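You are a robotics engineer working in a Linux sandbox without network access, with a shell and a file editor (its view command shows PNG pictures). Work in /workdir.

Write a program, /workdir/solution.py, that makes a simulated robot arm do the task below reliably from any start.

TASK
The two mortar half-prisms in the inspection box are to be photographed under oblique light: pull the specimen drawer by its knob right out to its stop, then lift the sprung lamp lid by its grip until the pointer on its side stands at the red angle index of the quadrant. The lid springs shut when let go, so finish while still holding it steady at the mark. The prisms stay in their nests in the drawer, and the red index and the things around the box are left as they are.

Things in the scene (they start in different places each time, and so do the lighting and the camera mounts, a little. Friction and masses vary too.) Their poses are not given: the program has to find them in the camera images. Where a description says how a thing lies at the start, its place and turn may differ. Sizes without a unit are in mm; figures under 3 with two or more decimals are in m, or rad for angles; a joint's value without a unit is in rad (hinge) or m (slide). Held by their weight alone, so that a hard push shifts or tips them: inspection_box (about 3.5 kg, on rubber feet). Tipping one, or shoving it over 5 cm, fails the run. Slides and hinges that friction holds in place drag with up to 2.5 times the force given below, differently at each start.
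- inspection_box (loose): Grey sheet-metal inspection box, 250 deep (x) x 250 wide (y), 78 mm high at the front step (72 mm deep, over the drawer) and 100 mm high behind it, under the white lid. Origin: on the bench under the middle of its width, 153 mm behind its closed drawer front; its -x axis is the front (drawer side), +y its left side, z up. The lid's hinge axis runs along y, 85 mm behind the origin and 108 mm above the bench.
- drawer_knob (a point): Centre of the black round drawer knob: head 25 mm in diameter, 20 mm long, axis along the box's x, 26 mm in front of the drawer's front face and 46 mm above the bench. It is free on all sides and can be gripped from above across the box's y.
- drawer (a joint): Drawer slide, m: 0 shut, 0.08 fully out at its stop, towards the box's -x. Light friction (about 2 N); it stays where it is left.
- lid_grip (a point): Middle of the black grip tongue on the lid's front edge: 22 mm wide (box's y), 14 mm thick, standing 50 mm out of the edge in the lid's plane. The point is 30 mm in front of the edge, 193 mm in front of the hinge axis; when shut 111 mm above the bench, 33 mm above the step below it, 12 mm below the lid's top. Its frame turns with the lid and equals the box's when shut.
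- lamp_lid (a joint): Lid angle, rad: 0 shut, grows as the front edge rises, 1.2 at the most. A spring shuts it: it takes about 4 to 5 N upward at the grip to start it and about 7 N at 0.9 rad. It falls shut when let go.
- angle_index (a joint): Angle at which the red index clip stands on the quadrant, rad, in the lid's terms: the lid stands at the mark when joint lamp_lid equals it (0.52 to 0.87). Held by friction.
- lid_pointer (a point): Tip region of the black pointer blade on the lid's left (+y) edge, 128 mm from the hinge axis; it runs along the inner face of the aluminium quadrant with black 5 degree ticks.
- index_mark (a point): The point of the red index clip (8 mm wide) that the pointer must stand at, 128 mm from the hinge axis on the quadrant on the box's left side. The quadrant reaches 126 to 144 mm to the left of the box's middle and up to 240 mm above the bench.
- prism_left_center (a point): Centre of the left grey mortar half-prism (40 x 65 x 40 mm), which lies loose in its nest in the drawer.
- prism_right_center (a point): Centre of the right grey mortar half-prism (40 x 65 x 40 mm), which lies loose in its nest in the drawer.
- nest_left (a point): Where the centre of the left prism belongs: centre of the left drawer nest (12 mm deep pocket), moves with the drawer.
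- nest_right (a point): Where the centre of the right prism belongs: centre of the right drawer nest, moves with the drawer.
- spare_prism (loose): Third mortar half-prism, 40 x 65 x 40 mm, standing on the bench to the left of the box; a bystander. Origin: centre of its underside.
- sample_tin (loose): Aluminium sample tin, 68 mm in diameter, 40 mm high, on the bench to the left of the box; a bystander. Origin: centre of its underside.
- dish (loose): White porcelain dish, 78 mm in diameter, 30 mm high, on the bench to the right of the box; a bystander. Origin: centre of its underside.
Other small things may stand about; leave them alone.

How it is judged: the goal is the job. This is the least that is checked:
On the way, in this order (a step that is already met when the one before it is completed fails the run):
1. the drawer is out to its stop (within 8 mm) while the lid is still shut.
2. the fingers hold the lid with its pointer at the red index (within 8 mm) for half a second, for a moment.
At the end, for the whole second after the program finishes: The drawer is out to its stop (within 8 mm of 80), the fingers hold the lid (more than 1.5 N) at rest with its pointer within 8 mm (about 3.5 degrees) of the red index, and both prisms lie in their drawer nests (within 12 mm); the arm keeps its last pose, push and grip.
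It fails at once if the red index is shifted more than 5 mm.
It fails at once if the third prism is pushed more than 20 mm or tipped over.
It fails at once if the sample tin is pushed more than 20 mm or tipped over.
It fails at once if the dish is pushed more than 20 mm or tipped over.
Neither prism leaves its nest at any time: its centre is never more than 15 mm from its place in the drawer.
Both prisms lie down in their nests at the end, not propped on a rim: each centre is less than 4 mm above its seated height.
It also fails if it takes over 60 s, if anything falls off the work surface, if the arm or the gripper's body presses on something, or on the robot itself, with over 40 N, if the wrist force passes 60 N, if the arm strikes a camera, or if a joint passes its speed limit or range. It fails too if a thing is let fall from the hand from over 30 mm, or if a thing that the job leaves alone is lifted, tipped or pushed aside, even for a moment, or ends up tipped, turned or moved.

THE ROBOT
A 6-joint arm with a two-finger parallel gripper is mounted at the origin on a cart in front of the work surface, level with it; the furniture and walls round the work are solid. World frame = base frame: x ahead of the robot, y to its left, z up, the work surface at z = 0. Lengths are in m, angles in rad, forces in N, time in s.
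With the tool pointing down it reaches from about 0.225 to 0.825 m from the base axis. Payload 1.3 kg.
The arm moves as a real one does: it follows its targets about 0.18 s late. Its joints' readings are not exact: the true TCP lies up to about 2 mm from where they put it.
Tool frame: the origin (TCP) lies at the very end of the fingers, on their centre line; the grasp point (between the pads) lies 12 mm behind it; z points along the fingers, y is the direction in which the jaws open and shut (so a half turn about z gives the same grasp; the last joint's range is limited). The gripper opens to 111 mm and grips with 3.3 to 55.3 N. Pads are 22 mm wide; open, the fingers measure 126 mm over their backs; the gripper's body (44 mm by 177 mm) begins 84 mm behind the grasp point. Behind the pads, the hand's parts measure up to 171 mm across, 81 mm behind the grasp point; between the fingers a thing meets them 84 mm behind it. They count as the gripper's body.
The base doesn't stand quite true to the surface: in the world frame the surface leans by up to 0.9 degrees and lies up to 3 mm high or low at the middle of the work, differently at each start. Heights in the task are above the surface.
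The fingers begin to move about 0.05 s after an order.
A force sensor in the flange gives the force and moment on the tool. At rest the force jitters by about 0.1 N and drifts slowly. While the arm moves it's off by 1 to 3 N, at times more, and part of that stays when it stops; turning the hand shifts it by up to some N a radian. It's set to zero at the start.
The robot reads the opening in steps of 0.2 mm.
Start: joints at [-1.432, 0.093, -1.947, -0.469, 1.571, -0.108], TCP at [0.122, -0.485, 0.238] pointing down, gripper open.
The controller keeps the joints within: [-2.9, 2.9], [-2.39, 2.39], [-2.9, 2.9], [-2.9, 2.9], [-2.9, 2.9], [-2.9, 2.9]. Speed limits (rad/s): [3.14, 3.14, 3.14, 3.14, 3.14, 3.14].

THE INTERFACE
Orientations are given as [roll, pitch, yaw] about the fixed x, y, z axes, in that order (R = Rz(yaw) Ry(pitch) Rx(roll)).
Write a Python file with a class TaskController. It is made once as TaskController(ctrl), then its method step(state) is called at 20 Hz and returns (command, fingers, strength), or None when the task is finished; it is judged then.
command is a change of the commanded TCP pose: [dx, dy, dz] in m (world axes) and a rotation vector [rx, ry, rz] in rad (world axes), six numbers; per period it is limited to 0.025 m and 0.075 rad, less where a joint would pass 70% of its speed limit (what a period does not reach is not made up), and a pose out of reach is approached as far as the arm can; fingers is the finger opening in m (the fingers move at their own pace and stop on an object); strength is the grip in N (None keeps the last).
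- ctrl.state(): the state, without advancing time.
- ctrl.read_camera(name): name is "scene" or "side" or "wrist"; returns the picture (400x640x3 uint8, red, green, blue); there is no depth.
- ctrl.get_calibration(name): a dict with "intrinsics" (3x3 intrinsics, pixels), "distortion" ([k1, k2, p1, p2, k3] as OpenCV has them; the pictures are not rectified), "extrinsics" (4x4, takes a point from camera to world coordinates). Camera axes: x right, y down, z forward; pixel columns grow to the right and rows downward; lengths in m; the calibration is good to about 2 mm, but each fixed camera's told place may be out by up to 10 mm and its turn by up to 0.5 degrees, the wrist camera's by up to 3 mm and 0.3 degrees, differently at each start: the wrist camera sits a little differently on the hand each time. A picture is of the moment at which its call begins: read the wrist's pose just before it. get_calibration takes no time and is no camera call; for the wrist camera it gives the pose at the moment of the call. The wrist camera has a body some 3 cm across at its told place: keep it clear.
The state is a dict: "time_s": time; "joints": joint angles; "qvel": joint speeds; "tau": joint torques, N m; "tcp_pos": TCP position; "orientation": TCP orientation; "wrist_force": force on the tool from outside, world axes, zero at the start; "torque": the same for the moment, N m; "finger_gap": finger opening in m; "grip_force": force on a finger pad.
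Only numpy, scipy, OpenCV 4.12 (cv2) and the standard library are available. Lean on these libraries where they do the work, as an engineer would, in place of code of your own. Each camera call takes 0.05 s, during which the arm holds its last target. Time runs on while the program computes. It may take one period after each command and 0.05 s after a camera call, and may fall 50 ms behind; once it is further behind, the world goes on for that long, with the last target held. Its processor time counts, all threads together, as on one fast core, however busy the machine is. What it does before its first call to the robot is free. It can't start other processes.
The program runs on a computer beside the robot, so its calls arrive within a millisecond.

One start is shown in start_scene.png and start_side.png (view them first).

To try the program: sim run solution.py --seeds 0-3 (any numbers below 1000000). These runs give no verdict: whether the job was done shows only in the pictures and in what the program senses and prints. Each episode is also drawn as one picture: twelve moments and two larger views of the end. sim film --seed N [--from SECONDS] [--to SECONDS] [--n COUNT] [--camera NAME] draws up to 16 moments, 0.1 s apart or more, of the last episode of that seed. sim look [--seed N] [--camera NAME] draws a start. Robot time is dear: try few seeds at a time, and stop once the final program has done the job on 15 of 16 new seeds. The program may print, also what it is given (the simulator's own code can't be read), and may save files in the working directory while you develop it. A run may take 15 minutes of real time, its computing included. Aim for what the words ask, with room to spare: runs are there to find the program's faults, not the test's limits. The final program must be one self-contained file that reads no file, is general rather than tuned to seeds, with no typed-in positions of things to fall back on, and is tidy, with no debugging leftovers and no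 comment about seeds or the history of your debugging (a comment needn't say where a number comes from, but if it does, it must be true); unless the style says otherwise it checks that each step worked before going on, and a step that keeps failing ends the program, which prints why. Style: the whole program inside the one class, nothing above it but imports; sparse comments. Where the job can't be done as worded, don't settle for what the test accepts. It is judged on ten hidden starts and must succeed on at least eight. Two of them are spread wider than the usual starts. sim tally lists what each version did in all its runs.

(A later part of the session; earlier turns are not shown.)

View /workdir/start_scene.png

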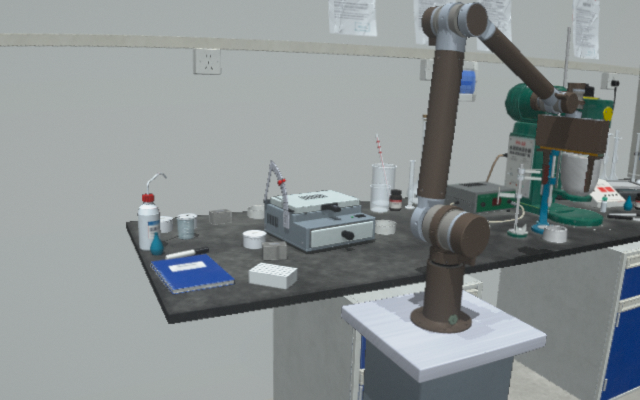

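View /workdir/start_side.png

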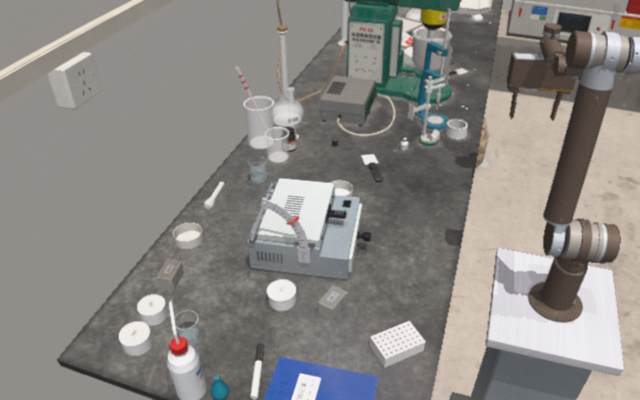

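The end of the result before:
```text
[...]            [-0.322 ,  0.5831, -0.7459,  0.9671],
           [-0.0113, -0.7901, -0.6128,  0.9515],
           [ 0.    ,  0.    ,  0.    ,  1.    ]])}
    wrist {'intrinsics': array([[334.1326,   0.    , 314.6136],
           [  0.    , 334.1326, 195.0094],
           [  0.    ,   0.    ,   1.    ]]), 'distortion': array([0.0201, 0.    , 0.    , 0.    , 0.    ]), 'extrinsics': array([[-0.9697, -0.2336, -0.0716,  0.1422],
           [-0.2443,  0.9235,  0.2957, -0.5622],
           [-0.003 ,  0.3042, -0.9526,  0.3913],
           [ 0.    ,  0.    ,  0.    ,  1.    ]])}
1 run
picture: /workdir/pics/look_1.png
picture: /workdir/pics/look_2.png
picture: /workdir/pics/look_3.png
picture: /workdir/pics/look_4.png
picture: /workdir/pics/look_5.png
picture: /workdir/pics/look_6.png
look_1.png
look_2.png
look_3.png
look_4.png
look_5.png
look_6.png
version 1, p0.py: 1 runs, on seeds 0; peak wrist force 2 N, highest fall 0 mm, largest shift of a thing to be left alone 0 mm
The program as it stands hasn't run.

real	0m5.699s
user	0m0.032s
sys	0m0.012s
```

```bash
cd /workdir; python3 -c "
import cv2,numpy as np
I=[cv2.imread(f'pics/look_{i}.png') for i in range(1,7)]
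print(I[0].shape)
cv2.imwrite('m.png',np.vstack([np.hstack(I[i:i+2]) for i in (0,2,4)]))
a=cv2.imread('start_side.png')[160:300,230:400];b=cv2.imread('start_scene.png')[140:280,240:410]
cv2.imwrite('z.png',cv2.resize(np.hstack([a,b]),None,fx=5,fy=5,interpolation=cv2.INTER_CUBIC))
"
```

View /workdir/m.png

View /workdir/z.png

View /workdir/w0.png

```text
(400, 640, 3)
```

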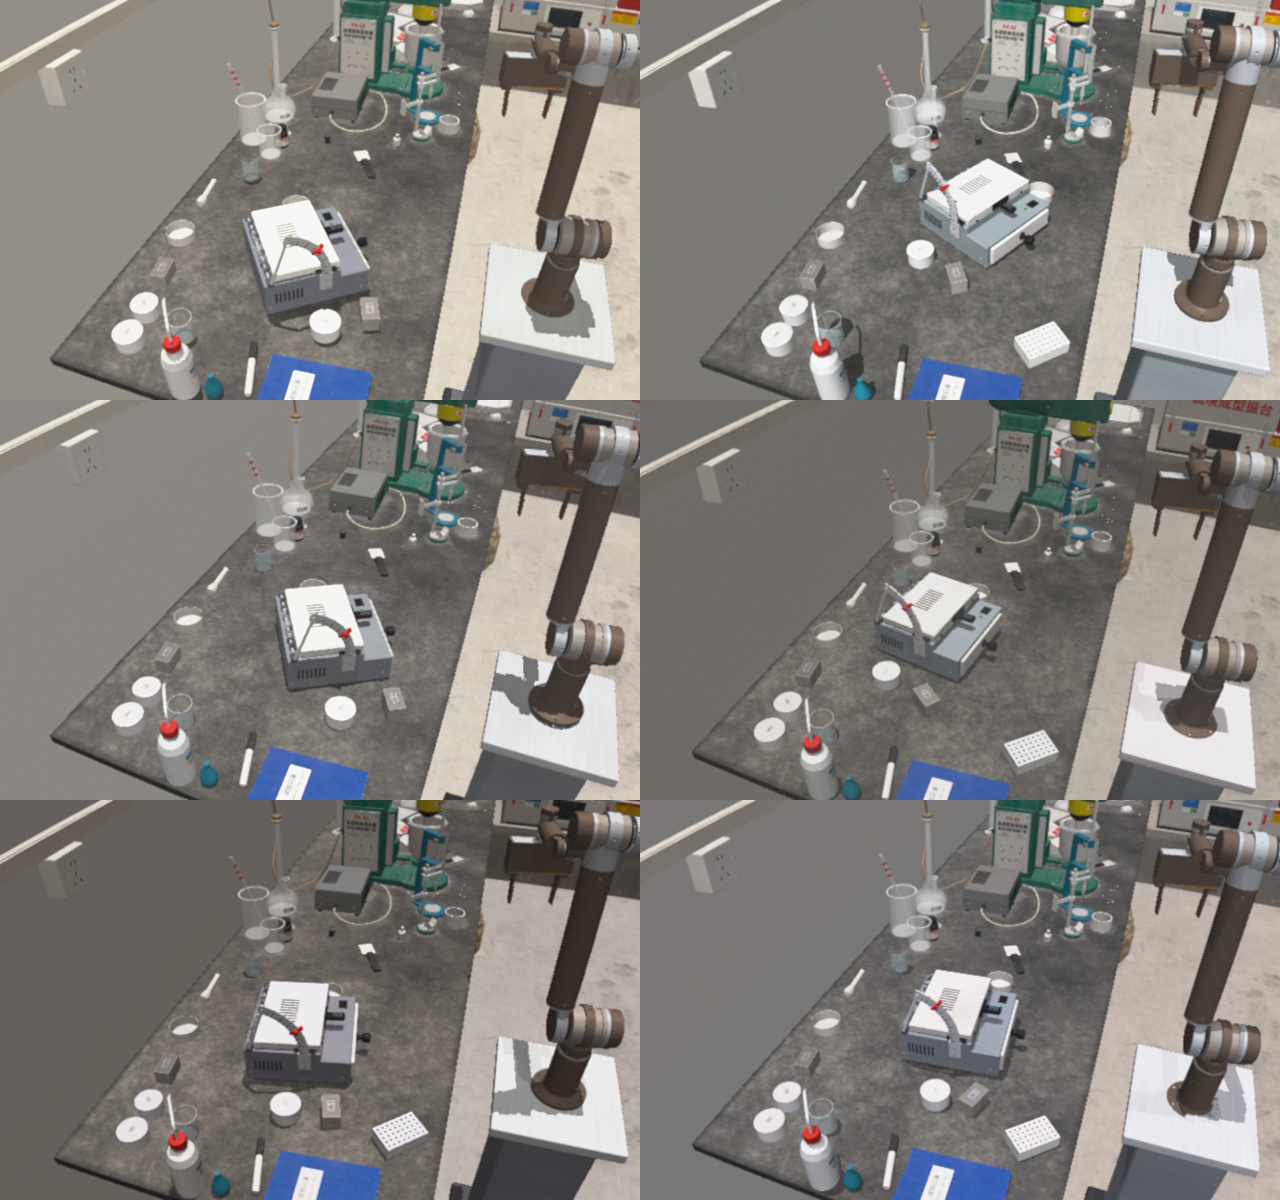

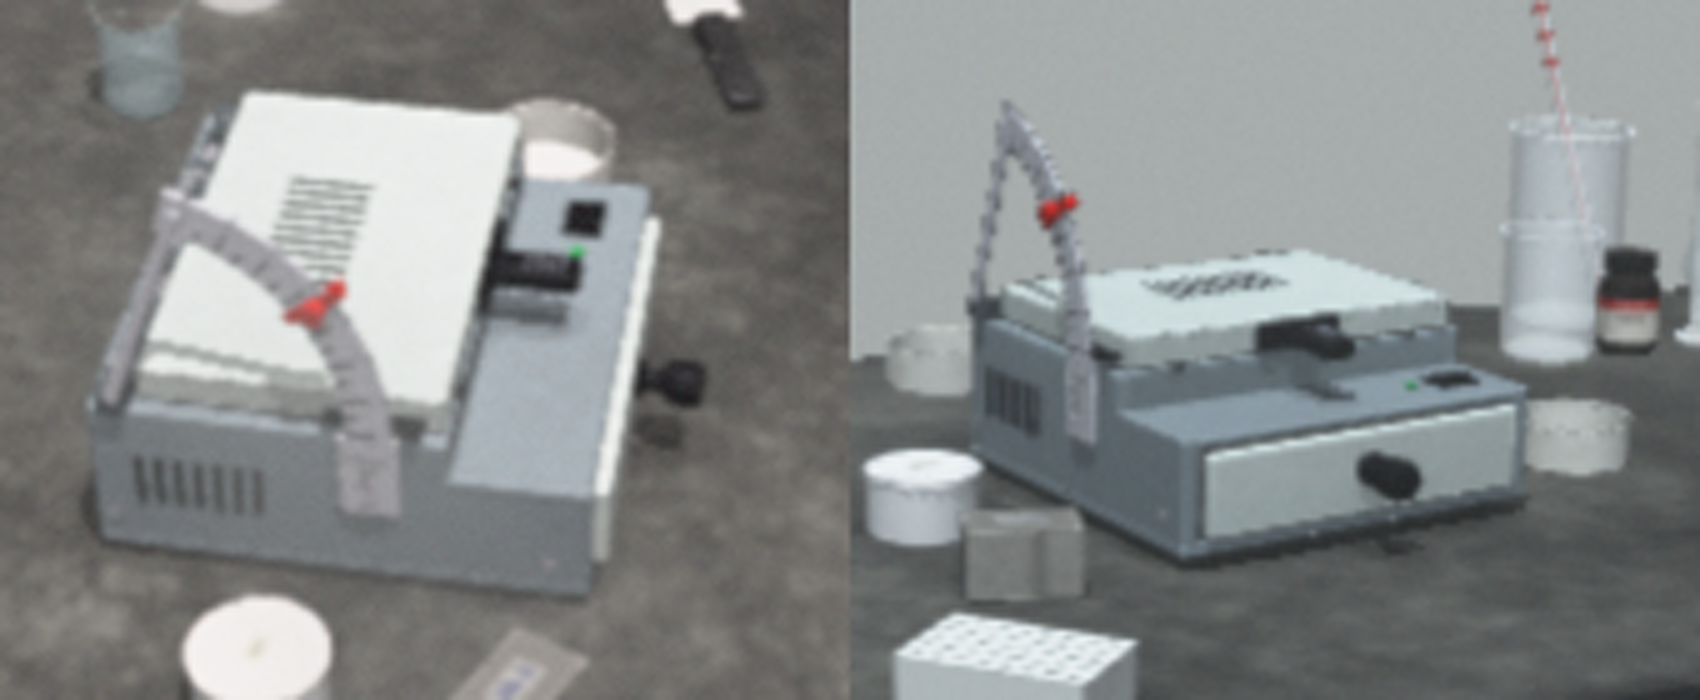

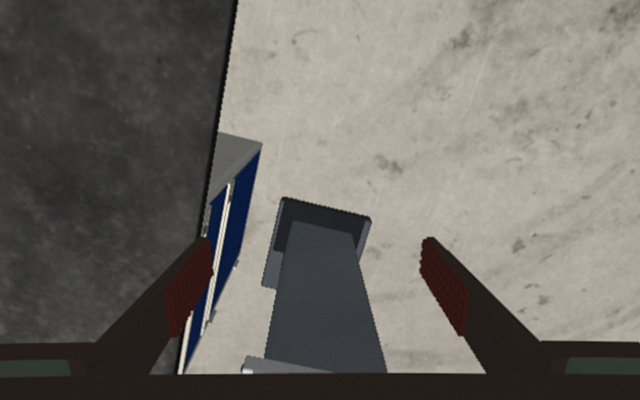

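```bash
cd /workdir; cat > g.py <<'E'
import numpy as np,cv2
K=np.array([[534.0265,0,318.0755],[0,534.0265,202.4115],[0,0,1]]);D=np.array([-.106,0,0,0,0])
T=np.array([[-0.9467,-0.1889,0.261,0.247],[-0.322,0.5831,-0.7459,0.9671],[-0.0113,-0.7901,-0.6128,0.9515]])
p=np.array([(247,92),(520,118),(447,405),(138,372)])/5+(229.6,159.6)
r=np.c_[cv2.undistortPoints(p[:,None],K,D)[:,0],np.ones(4)]@T[:,:3].T
P=T[:,3]+r*((.123-T[2,3])/r[:,2])[:,None];print(P,np.linalg.norm(P-np.roll(P,1,0),axis=1))
E
python3 g.py; sim look --seed 0 --camera side; python3 -c "
import cv2;print(abs(cv2.imread('pics/look_0.png').astype(int)-cv2.imread('start_side.png')).mean())"
```

```text
[[ 0.73470751 -0.110556    0.123     ]
 [ 0.58745497 -0.13281506  0.123     ]
 [ 0.55129816  0.09479963  0.123     ]
 [ 0.69743186  0.1181491   0.123     ]] [0.23172289 0.1489254  0.23046857 0.14798735]
picture: /workdir/pics/look_7.png
[ WARN:0@0.008] global loadsave.cpp:275 findDecoder imread_('pics/look_0.png'): can't open/read file: check file path/integrity
Traceback (most recent call last):
  File "<string>", line 2, in <module>
    import cv2;print(abs(cv2.imread('pics/look_0.png').astype(int)-cv2.imread('start_side.png')).mean())
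                         ^^^^^^^^^^^^^^^^^^^^^^^^^^^^^^^^^^^^
AttributeError: 'NoneType' object has no attribute 'astype'
```

```bash
cd /workdir; mkdir -p d; cat > p1.py <<'E'
import numpy as np, cv2, pickle, time
from scipy.spatial.transform import Rotation as Rot
np.set_printoptions(precision=4,suppress=True)
class TaskController:
    def __init__(s,c):
        s.c=c; s.g=s.run(); s.log=[]; s.views=[]
    def step(s,st):
        s.st=st; s.log.append(st)
        return next(s.g,None)
    def view(s,n):
        cal=s.c.get_calibration(n); st=s.c.state(); im=s.c.read_camera(n)
        v=dict(name=n,img=im,K=np.array(cal['intrinsics']),D=np.array(cal['distortion']),T=np.array(cal['extrinsics']),st=st)
        s.views.append(v); return v
    def proj(s,v,P):
        T=np.linalg.inv(v['T']); Q=P@T[:3,:3].T+T[:3,3]; x=Q[:,:2]/Q[:,2:]
        x=x*(1+v['D'][0]*(x**2).sum(1,keepdims=True)); return x*v['K'][0,0]+v['K'][:2,2]
    def coarse(s,v):
        r=.005; X,Y=np.meshgrid(np.arange(.2,1.1,r),np.arange(-.55,.55,r),indexing='ij')
        uv=s.proj(v,np.c_[X.ravel(),Y.ravel(),np.full(X.size,.123)]).reshape(*X.shape,2).astype('f4')
        top=cv2.remap(v['img'].min(2),uv,None,cv2.INTER_LINEAR).astype('f4')
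        a,b=np.mgrid[-32:33,-32:33]*r; best=[]
        for yaw in np.radians(np.arange(-90,91,4)):
            x=a*np.cos(yaw)+b*np.sin(yaw); y=-a*np.sin(yaw)+b*np.cos(yaw)
            t=((abs(x+.003)<.075)&(abs(y)<.115)).astype('f4')
            _,m,_,l=cv2.minMaxLoc(cv2.matchTemplate(top,t,cv2.TM_CCOEFF_NORMED))
            best.append((m,X[l[1]+32,0],Y[0,l[0]+32],yaw))
        return max(best)
    def move(s,p,R,v=.35):
        for k in range(2):
            dp=p-s.st['tcp_pos']; dr=(R*Rot.from_euler('xyz',s.st['orientation']).inv()).as_rotvec()
            if k: print('err',dp,dr,s.st['joints'],s.st['wrist_force'])
            n=int(max(np.linalg.norm(dp)/v,np.linalg.norm(dr)/.9)*1.57*20)+4
            for w in np.diff((1-np.cos(np.linspace(0,np.pi,n+1)))/2): yield np.r_[dp,dr]*w,.111,None
            for i in range(8): yield np.zeros(6),.111,None
    def run(s):
        s.view('scene'); m,x,y,yaw=s.coarse(s.view('side')); print(m,x,y,yaw)
        B=Rot.from_euler('z',yaw); o=np.array([x,y,0])
        H=lambda tilt,yw=0: B*Rot.from_euler('xyz',[np.pi,-tilt,yw])
        yield from s.move(np.array([.2,-.35,.4]),Rot.from_euler('xyz',[np.pi,0,-1.0]))
        for p,t,yw in [((-.12,0,.33),.3,0),((-.2,0,.24),.65,0),((-.12,-.05,.22),.6,.5),((-.179,0,.14),0,0),((-.16,0,.18),.6,0)]:
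            yield from s.move(o+B.apply(p),H(t,yw)); s.view('wrist')
        pickle.dump((s.views,s.log,(x,y,yaw)),open('d/a_%d_%d.pkl'%(x*1000,yaw*57.3),'wb'))
E
sim run p1.py --seeds 0-2; ls d pics
```

```text
seed 0: ran (15.7 s)
  peaks (forces smoothed over 0.04 s; joint_speed as a share of its limit): {'wrist_N': 1.9, 'joint_speed': 0.58}
  printed:
    0.760169267654419 0.6800000000000004 -0.07999999999999963 -0.03490658503988659
    err [-0.0004  0.0042 -0.0088] [0.0222 0.0117 0.0003] [-1.1897 -0.2384 -1.739   0.0452  1.5734 -0.1894] [-1.4064  0.3534 -1.5698]
    err [0.0002 0.0003 0.0026] [-0.001  -0.006   0.0007] [-0.2559  0.0737 -1.8567 -0.6466  1.6349 -0.2109] [-5.064  -2.1083 -2.5477]
    err [-0.0018 -0.001  -0.006 ] [ 0.004   0.0105 -0.0029] [-0.3455  0.0998 -2.4828 -1.6491  1.7584 -0.2527] [-4.5055 -2.177  -3.3952]
    err [ 0.0008 -0.0003  0.001 ] [ 0.0002 -0.0016  0.0003] [-0.5005  0.2695 -2.1586 -1.2272  2.0527 -0.8732] [-5.1124 -3.9151 -3.5861]
    err [-0.      0.0001 -0.0002] [-0.0009  0.0009  0.0002] [-0.2529  0.2632 -2.0931 -0.7862  1.5719 -0.2178] [-5.5792 -2.1308 -1.4098]
    err [-0.001  -0.0004 -0.0008] [ 0.0019  0.0008 -0.0013] [-0.3085  0.3494 -2.4143 -1.7763  1.7234 -0.2295] [-3.9644 -2.3168 -3.4199]
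seed 1: ran (16.45 s)
  peaks (forces smoothed over 0.04 s; joint_speed as a share of its limit): {'wrist_N': 1.87, 'joint_speed': 0.39}
  printed:
    0.8195533752441406 0.6200000000000003 0.09500000000000053 0.5934119456780721
    err [-0.0036  0.0037 -0.0089] [ 0.0209  0.0143 -0.0055] [-1.1833 -0.2354 -1.7366  0.045   1.5762 -0.1888] [ 1.0319  1.1959 -0.6782]
    err [ 0.0009 -0.0004  0.0013] [ 0.0009 -0.0029  0.0013] [-0.1338 -0.0271 -1.9269 -0.5536  1.767  -0.7035] [-1.0367  4.8984  0.276 ]
    err [-0.0014  0.0037 -0.002 ] [0.0023 0.0023 0.0067] [-0.4226 -0.0362 -2.4688 -1.2491  2.1075 -0.9027] [-1.8783  4.1494  0.8243]
    err [ 0.0007 -0.0005  0.0007] [-0.0003 -0.0011  0.0001] [-0.357   0.2116 -2.0548 -0.7764  2.1657 -1.4252] [-2.1263  4.3673  0.9047]
    err [-0.0006 -0.0016 -0.0006] [ 0.0004  0.002  -0.0042] [-0.1213  0.1925 -2.1908 -0.8145  1.5707 -0.7189] [ 0.2238  6.1779 -0.3177]
    err [0.0001 0.0018 0.0001] [ 0.0021 -0.0013  0.0038] [-0.3101  0.2236 -2.4647 -1.5186  2.0266 -0.8058] [-2.0252  4.8527 -0.2665]
seed 2: ran (15.55 s)
  peaks (forces smoothed over 0.04 s; joint_speed as a share of its limit): {'wrist_N': 1.92, 'joint_speed': 0.58}
  printed:
    0.7971460223197937 0.6100000000000003 -0.09999999999999964 -0.4537856055185257
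    err [ 0.0018  0.0047 -0.0088] [0.0233 0.0096 0.0038] [-1.1939 -0.2398 -1.7402  0.0452  1.5711 -0.1901] [-0.1477 -0.1377 -0.7918]
    err [0.0003 0.0002 0.0034] [-0.0052 -0.0065  0.0002] [-0.1655 -0.0653 -1.9956 -0.6405  1.4905  0.2774] [ 0.1997  0.9076 -0.4078]
    err [-0.0016 -0.0001 -0.006 ] [ 0.0003  0.0119 -0.0008] [-0.0215 -0.0051 -2.5844 -1.6248  1.3149  0.3513] [-0.4089  0.998  -0.6647]
    err [0.0013 0.001  0.0011] [ 0.0041 -0.0028  0.0027] [-0.418   0.1393 -2.4722 -1.5888  1.8208 -0.3921] [-0.6159  1.0319 -1.0419]
    err [-0.0004 -0.0033 -0.0002] [-0.0031  0.0018 -0.0055] [-0.1618  0.1462 -2.2522 -0.8288  1.5742  0.2864] [ 0.1601  0.7589 -0.1317]
    err [-0.0009  0.0009 -0.0008] [-0.0004  0.0014  0.0021] [-0.0822  0.2772 -2.5495 -1.8243  1.3637  0.3132] [-0.5255  0.6685 -0.4492]
seed 0 drawn, picture: /workdir/pics/film_4_0.png
seed 1 drawn, picture: /workdir/pics/film_4_1.png
seed 2 drawn, picture: /workdir/pics/film_4_2.png
3 run
d:
a_610_-26.pkl
a_620_34.pkl
a_680_-2.pkl

pics:
film_4_0.png
film_4_1.png
film_4_2.png
look_1.png
look_2.png
look_3.png
look_4.png
look_5.png
look_6.png
look_7.png
```

```bash
cd /workdir; python3 -c "
import cv2,numpy as np,pickle,glob
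C=[]
for f in sorted(glob.glob('d/a_*')):
    V,L,_=pickle.load(open(f,'rb')); C.append(np.vstack([v['img'] for v in V[2:]]))
cv2.imwrite('m.png',np.hstack(C)[...,::-1])
np.set_printoptions(precision=4,suppress=True,linewidth=200)
for s in L[:6]+L[-60::2]: print(round(s['time_s'],2),s['tcp_pos'],s['orientation'],s['wrist_force'])
"
```

View /workdir/m.png

View /workdir/pics/film_4_2.png

```text
0.0 [ 0.1221 -0.4803  0.2285] [-3.1381  0.0272 -1.323 ] [0. 0. 0.]
0.15 [ 0.1221 -0.4805  0.2287] [-3.1383  0.0266 -1.3229] [-0.3128  0.4788  0.4389]
0.2 [ 0.1222 -0.4802  0.2283] [-3.138   0.0277 -1.3228] [-1.2096  0.5662 -0.4125]
0.25 [ 0.122  -0.4794  0.227 ] [-3.1376  0.0317 -1.3229] [-0.5783  0.1337 -2.7602]
0.3 [ 0.1221 -0.48    0.2294] [-3.138   0.0259 -1.3223] [-0.6619 -0.9882 -0.5099]
0.35 [ 0.1217 -0.4786  0.2325] [-3.1388  0.023  -1.3206] [-0.2251  0.953  -0.4193]
11.35 [ 0.5012 -0.0738  0.1406] [-3.1393 -0.003  -0.0337] [-5.7871 -2.2552 -1.1366]
11.45 [ 0.5011 -0.0738  0.1403] [-3.1404 -0.0013 -0.0349] [-5.6123 -2.2467 -1.2153]
11.55 [ 0.5011 -0.0738  0.1401] [-3.1409 -0.0006 -0.0352] [-5.1755 -1.941  -0.9495]
11.65 [ 0.5011 -0.0738  0.1401] [-3.1413 -0.0002 -0.0353] [-5.4254 -1.9739 -0.7503]
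11.75 [ 0.5011 -0.0738  0.14  ] [ 3.1413  0.0002 -0.0352] [-5.1587 -2.5604 -0.895 ]
11.85 [ 0.5011 -0.0738  0.1399] [ 3.141   0.0006 -0.0351] [-5.3126 -2.3451 -0.9022]
11.95 [ 0.5011 -0.0738  0.1398] [ 3.1408  0.0007 -0.0351] [-4.9489 -2.2922 -1.3198]
12.05 [ 0.5011 -0.0738  0.1398] [ 3.1407  0.0008 -0.035 ] [-5.283  -2.2339 -1.1252]
12.2 [ 0.5011 -0.0738  0.1398] [ 3.1406  0.0008 -0.035 ] [-4.9019 -2.191  -0.9609]
12.3 [ 0.5011 -0.0738  0.1398] [ 3.1406  0.0008 -0.035 ] [-5.2327 -2.0765 -1.3055]
12.4 [ 0.5044 -0.0743  0.1422] [ 3.1389 -0.0163 -0.0351] [-5.8488 -2.1072 -1.2656]
12.5 [ 0.5051 -0.0729  0.1413] [ 3.1406 -0.0379 -0.033 ] [-4.6643 -1.712  -1.4676]
12.6 [ 0.5068 -0.0719  0.1432] [-3.1401 -0.0804 -0.0318] [-4.4943 -1.4744 -0.8931]
12.7 [ 0.5088 -0.0721  0.1468] [-3.1411 -0.1372 -0.0315] [-5.1625 -2.7922 -1.7617]
12.8 [ 0.511  -0.073   0.1511] [ 3.1388 -0.2044 -0.0319] [-5.07   -1.6947 -2.2475]
12.9 [ 0.5137 -0.0732  0.1584] [ 3.1378 -0.2829 -0.0317] [-5.3174 -2.2293 -3.0916]
13.0 [ 0.5167 -0.0734  0.1657] [ 3.1365 -0.3627 -0.0312] [-4.5004 -2.7238 -2.2695]
13.1 [ 0.5188 -0.0735  0.1706] [ 3.1364 -0.4341 -0.031 ] [-4.481 -1.36  -3.538]
13.2 [ 0.5206 -0.0736  0.1749] [ 3.1357 -0.4961 -0.0298] [-4.7297 -2.3693 -2.6216]
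13.3 [ 0.5218 -0.0737  0.1783] [ 3.1352 -0.5451 -0.0288] [-4.096  -2.7609 -3.9807]
13.4 [ 0.5226 -0.0737  0.1805] [ 3.135  -0.5775 -0.0286] [-4.8364 -2.0511 -3.4876]
13.5 [ 0.5229 -0.0735  0.1818] [ 3.1355 -0.5944 -0.0285] [-4.6429 -1.7923 -3.3644]
13.6 [ 0.5221 -0.0735  0.1815] [ 3.1374 -0.5997 -0.0299] [-4.3211 -2.3371 -3.5469]
13.7 [ 0.5214 -0.0738  0.1811] [ 3.1388 -0.6008 -0.0316] [-3.9567 -2.5302 -3.5482]
13.8 [ 0.5208 -0.0741  0.1807] [ 3.1398 -0.6008 -0.033 ] [-4.0055 -2.5699 -3.2089]
13.9 [ 0.5204 -0.0744  0.1803] [ 3.1407 -0.6005 -0.0342] [-4.3013 -2.0245 -2.9437]
14.0 [ 0.5198 -0.0747  0.1798] [-3.1413 -0.5998 -0.0359] [-4.1451 -1.6495 -2.8154]
14.1 [ 0.5194 -0.0749  0.1794] [-3.1403 -0.5993 -0.037 ] [-4.4402 -1.7421 -2.6984]
14.2 [ 0.5192 -0.075   0.1793] [-3.1398 -0.5992 -0.0374] [-4.065  -1.8082 -3.1547]
14.3 [ 0.5192 -0.075   0.1792] [-3.1396 -0.5992 -0.0375] [-4.1452 -1.7682 -3.0345]
```

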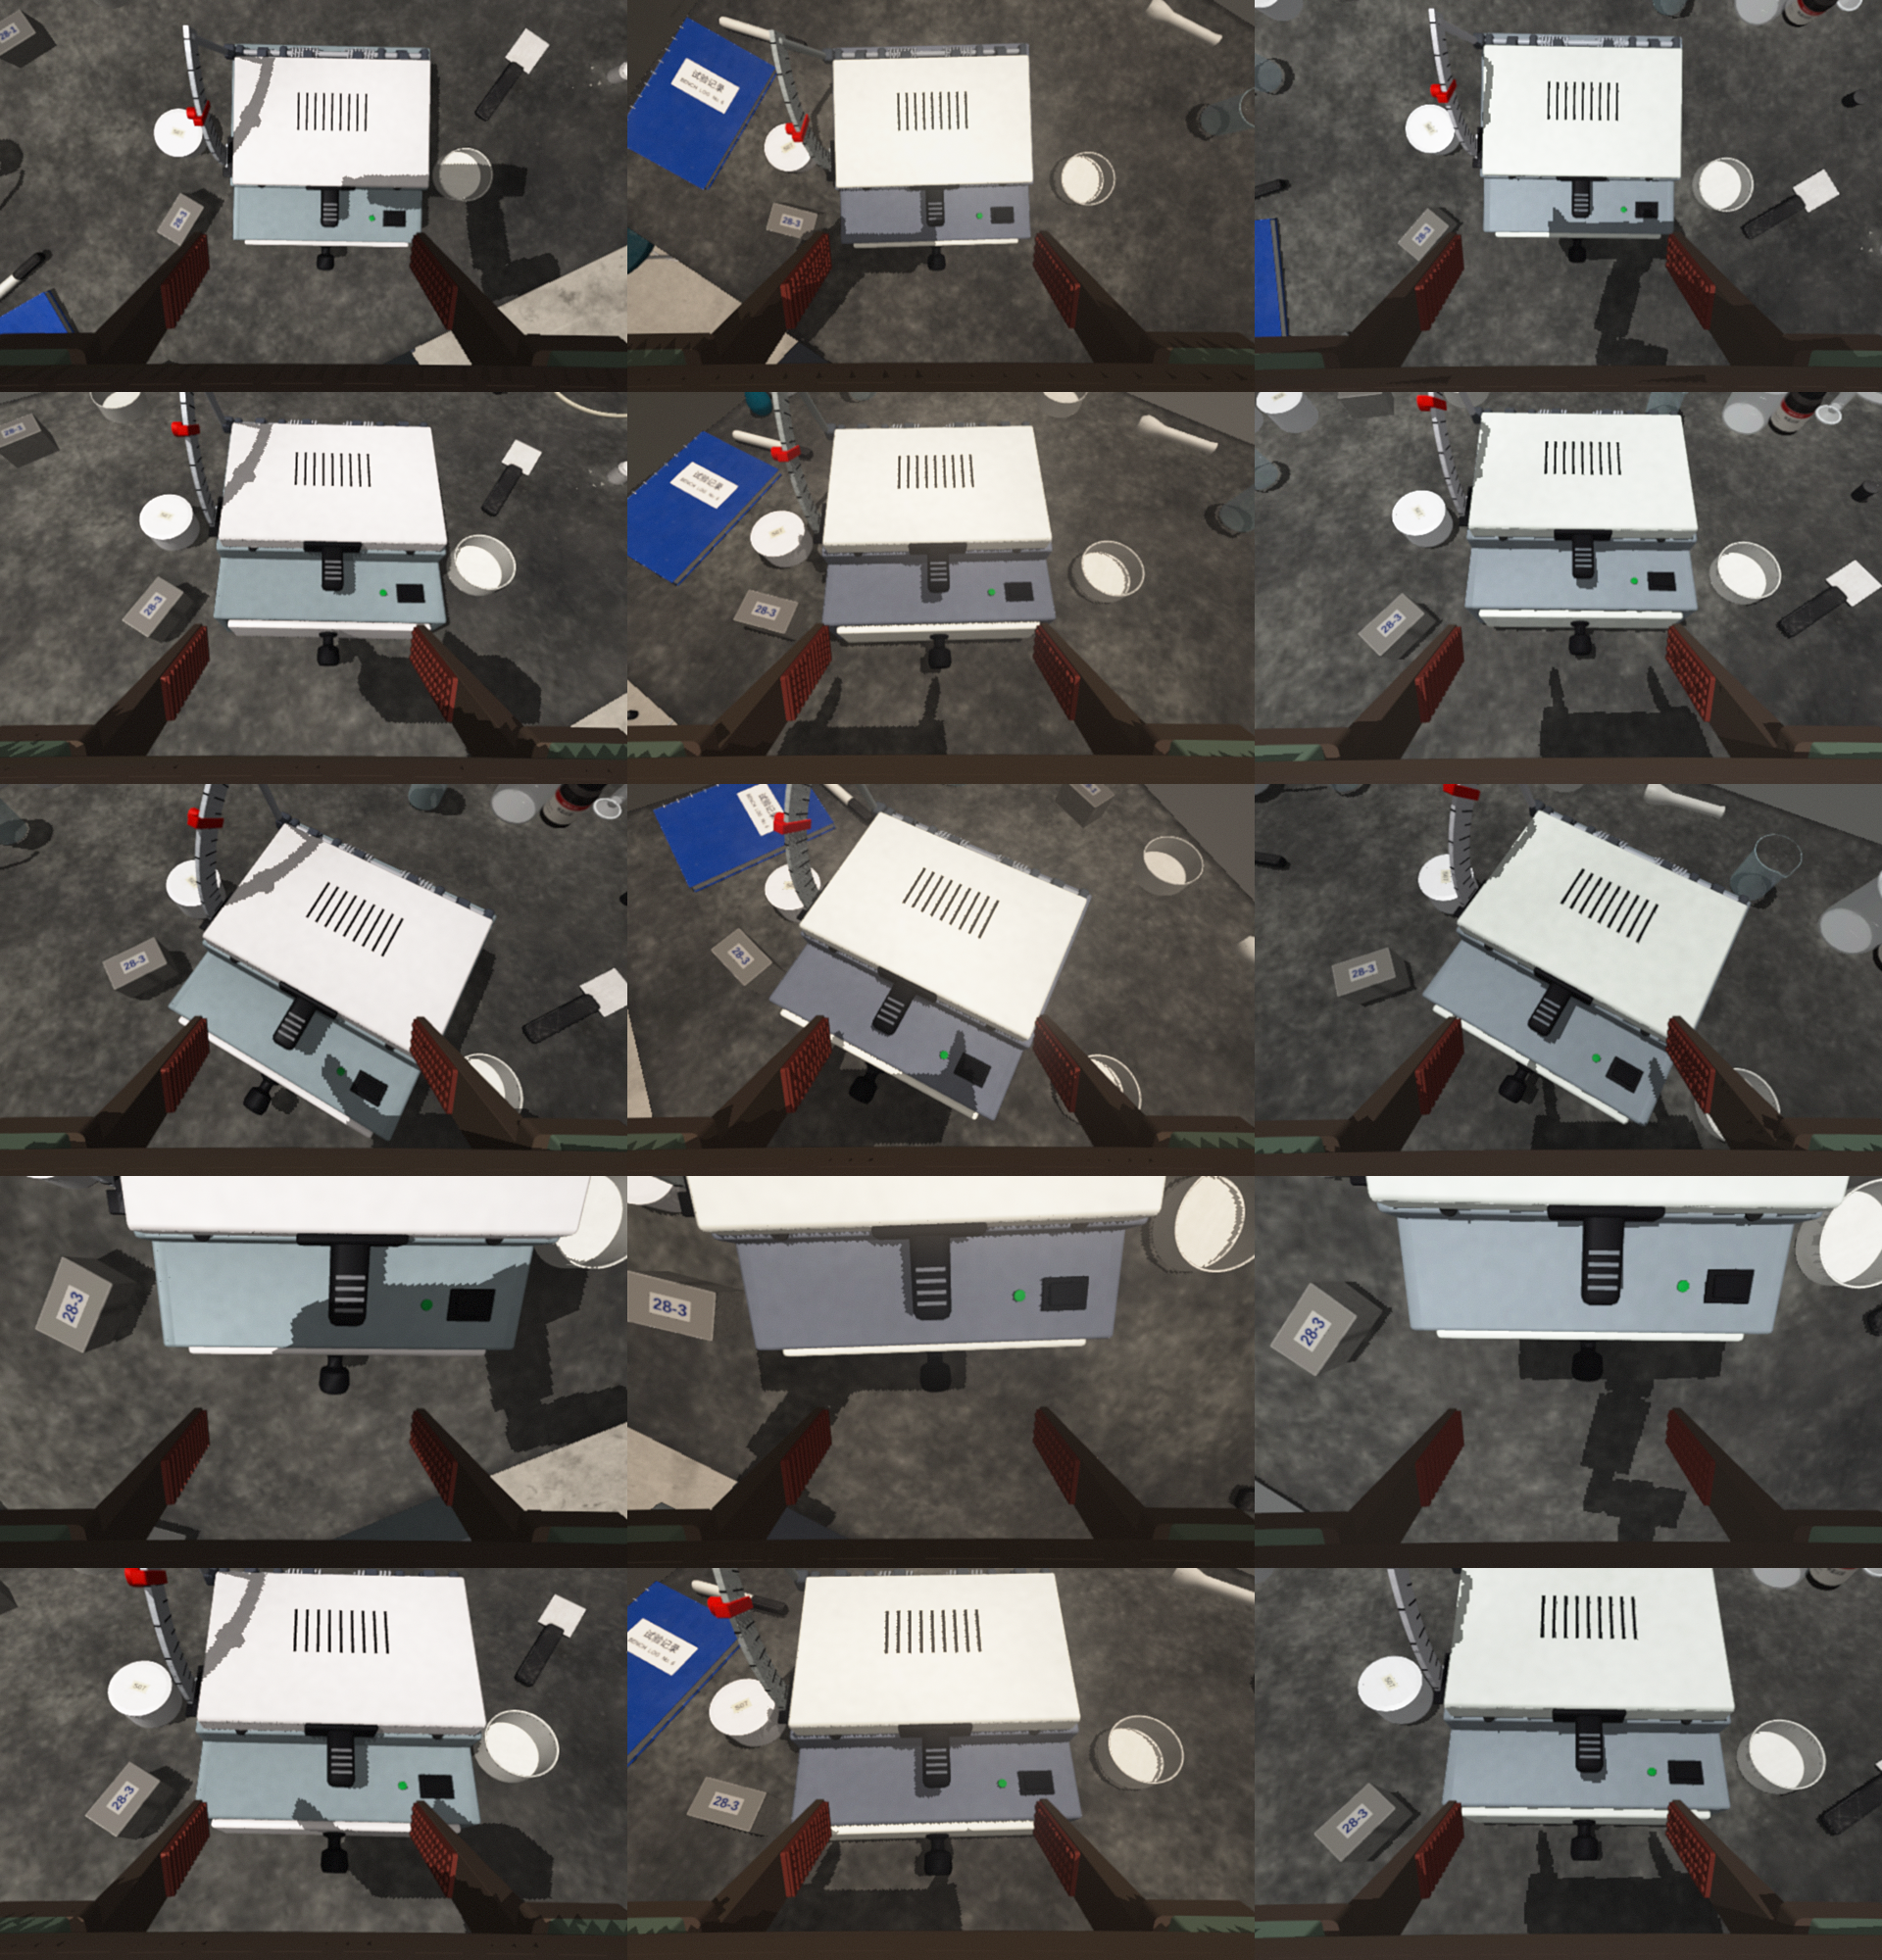

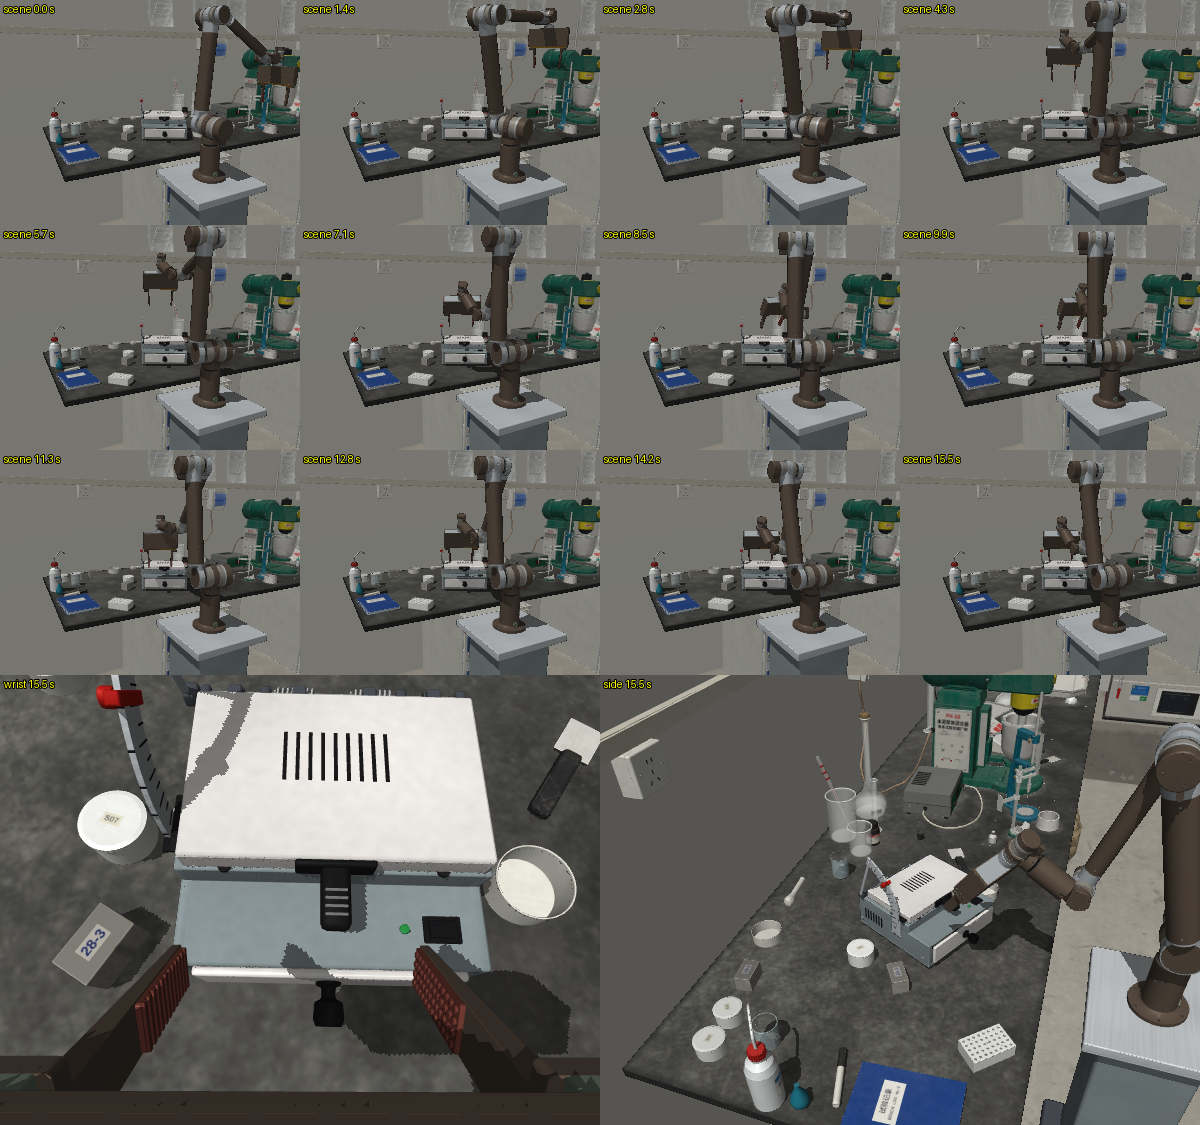

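```bash
cd /workdir; cat > u.py <<'E'
import cv2,numpy as np,pickle,glob
from scipy.spatial.transform import Rotation as Rot
from scipy.optimize import least_squares
np.set_printoptions(precision=4,suppress=True,linewidth=200)
def proj(v,P):
    T=np.linalg.inv(v['T']); Q=P@T[:3,:3].T+T[:3,3]; x=Q[:,:2]/Q[:,2:]
    x=x*(1+v['D'][0]*(x**2).sum(1,keepdims=True)); return x*v['K'][0,0]+v['K'][:2,2]
DS=[pickle.load(open(f,'rb')) for f in sorted(glob.glob('d/a_*'))]
E
cat > a.py <<'E'
from u import *
rows=[]
for V,L,(x,y,yaw) in DS:
    r=[]
    for v in [V[2],V[3],V[4],V[6]]:
        im=v['img'].astype(int); m=(im[...,0]>2.5*im[...,1])&(im[...,0]>100); m[200:]=0; m[:,320:]=0
        if not m.any(): r.append(np.zeros((400,400,3),'u1'));continue
        c=np.argwhere(m).mean(0); r.append(cv2.resize(cv2.getRectSubPix(v['img'],(64,64),(int(c[1])+.5,int(c[0])+.5)),(400,400),interpolation=cv2.INTER_CUBIC))
    rows.append(np.hstack(r))
    v=V[2]; R=Rot.from_euler('xyz',v['st']['orientation']); print(R.inv().apply(v['T'][:3,3]-v['st']['tcp_pos']),v['K'][0],v['D'])
cv2.imwrite('z.png',np.vstack(rows)[...,::-1])
rows=[]
for V,L,(x,y,yaw) in DS:
    X,Y=np.meshgrid(np.arange(.1,-.15,-.0005),np.arange(.15,-.15,-.0005),indexing='ij')
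    P=Rot.from_euler('z',yaw).apply(np.c_[X.ravel(),Y.ravel(),np.full(X.size,.123)])+[x,y,0]
    rows.append(np.hstack([cv2.remap(v['img'],proj(v,P).reshape(*X.shape,2).astype('f4'),None,cv2.INTER_CUBIC) for v in (V[2],V[3],V[4])]))
cv2.imwrite('m.png',np.vstack(rows)[...,::-1])
# kinematics
S=[s for _,L,_ in DS for s in L[::5]]
q=np.array([s['joints'] for s in S]);p=np.array([s['tcp_pos'] for s in S]);R=Rot.from_euler('xyz',[s['orientation'] for s in S])
R1=Rot.from_euler('z',q[:,:1]);R2=R1*Rot.from_euler('y',q[:,1:2]);R3=R2*Rot.from_euler('y',-q[:,2:3]);R4=R3*Rot.from_euler('y',q[:,3:4])
A=np.stack([R1.apply([0,0,1]),R1.apply([1,0,0]),R1.apply([0,1,0])]+[r.apply(e) for r in (R2,R3,R4) for e in ([1,0,0],[0,0,1])]+[R.apply([0,0,1])],-1).reshape(-1,10)
c=np.linalg.lstsq(A,p.ravel());print(c[0],c[1]); print((R4.inv()*R)[60].as_matrix(),q[60])
E
python3 a.py
```

View /workdir/m.png

View /workdir/z.png

```text
[ 0.0798  0.     -0.1651] [334.1326   0.     314.6136] [0.0201 0.     0.     0.     0.    ]
[ 0.0798  0.     -0.1651] [334.1326   0.     314.6136] [0.0201 0.     0.     0.     0.    ]
[ 0.0798  0.     -0.1651] [334.1326   0.     314.6136] [0.0201 0.     0.     0.     0.    ]
[ 0.206   0.      0.0537 -0.      0.4106 -0.      0.3373 -0.      0.1582  0.2239] [0.]
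[[-0.0009  0.0052  1.    ]
 [ 0.1777 -0.9841  0.0053]
 [ 0.9841  0.1777 -0.    ]] [-1.2513 -0.1856 -1.8159 -0.073   1.5761 -0.1786]
```

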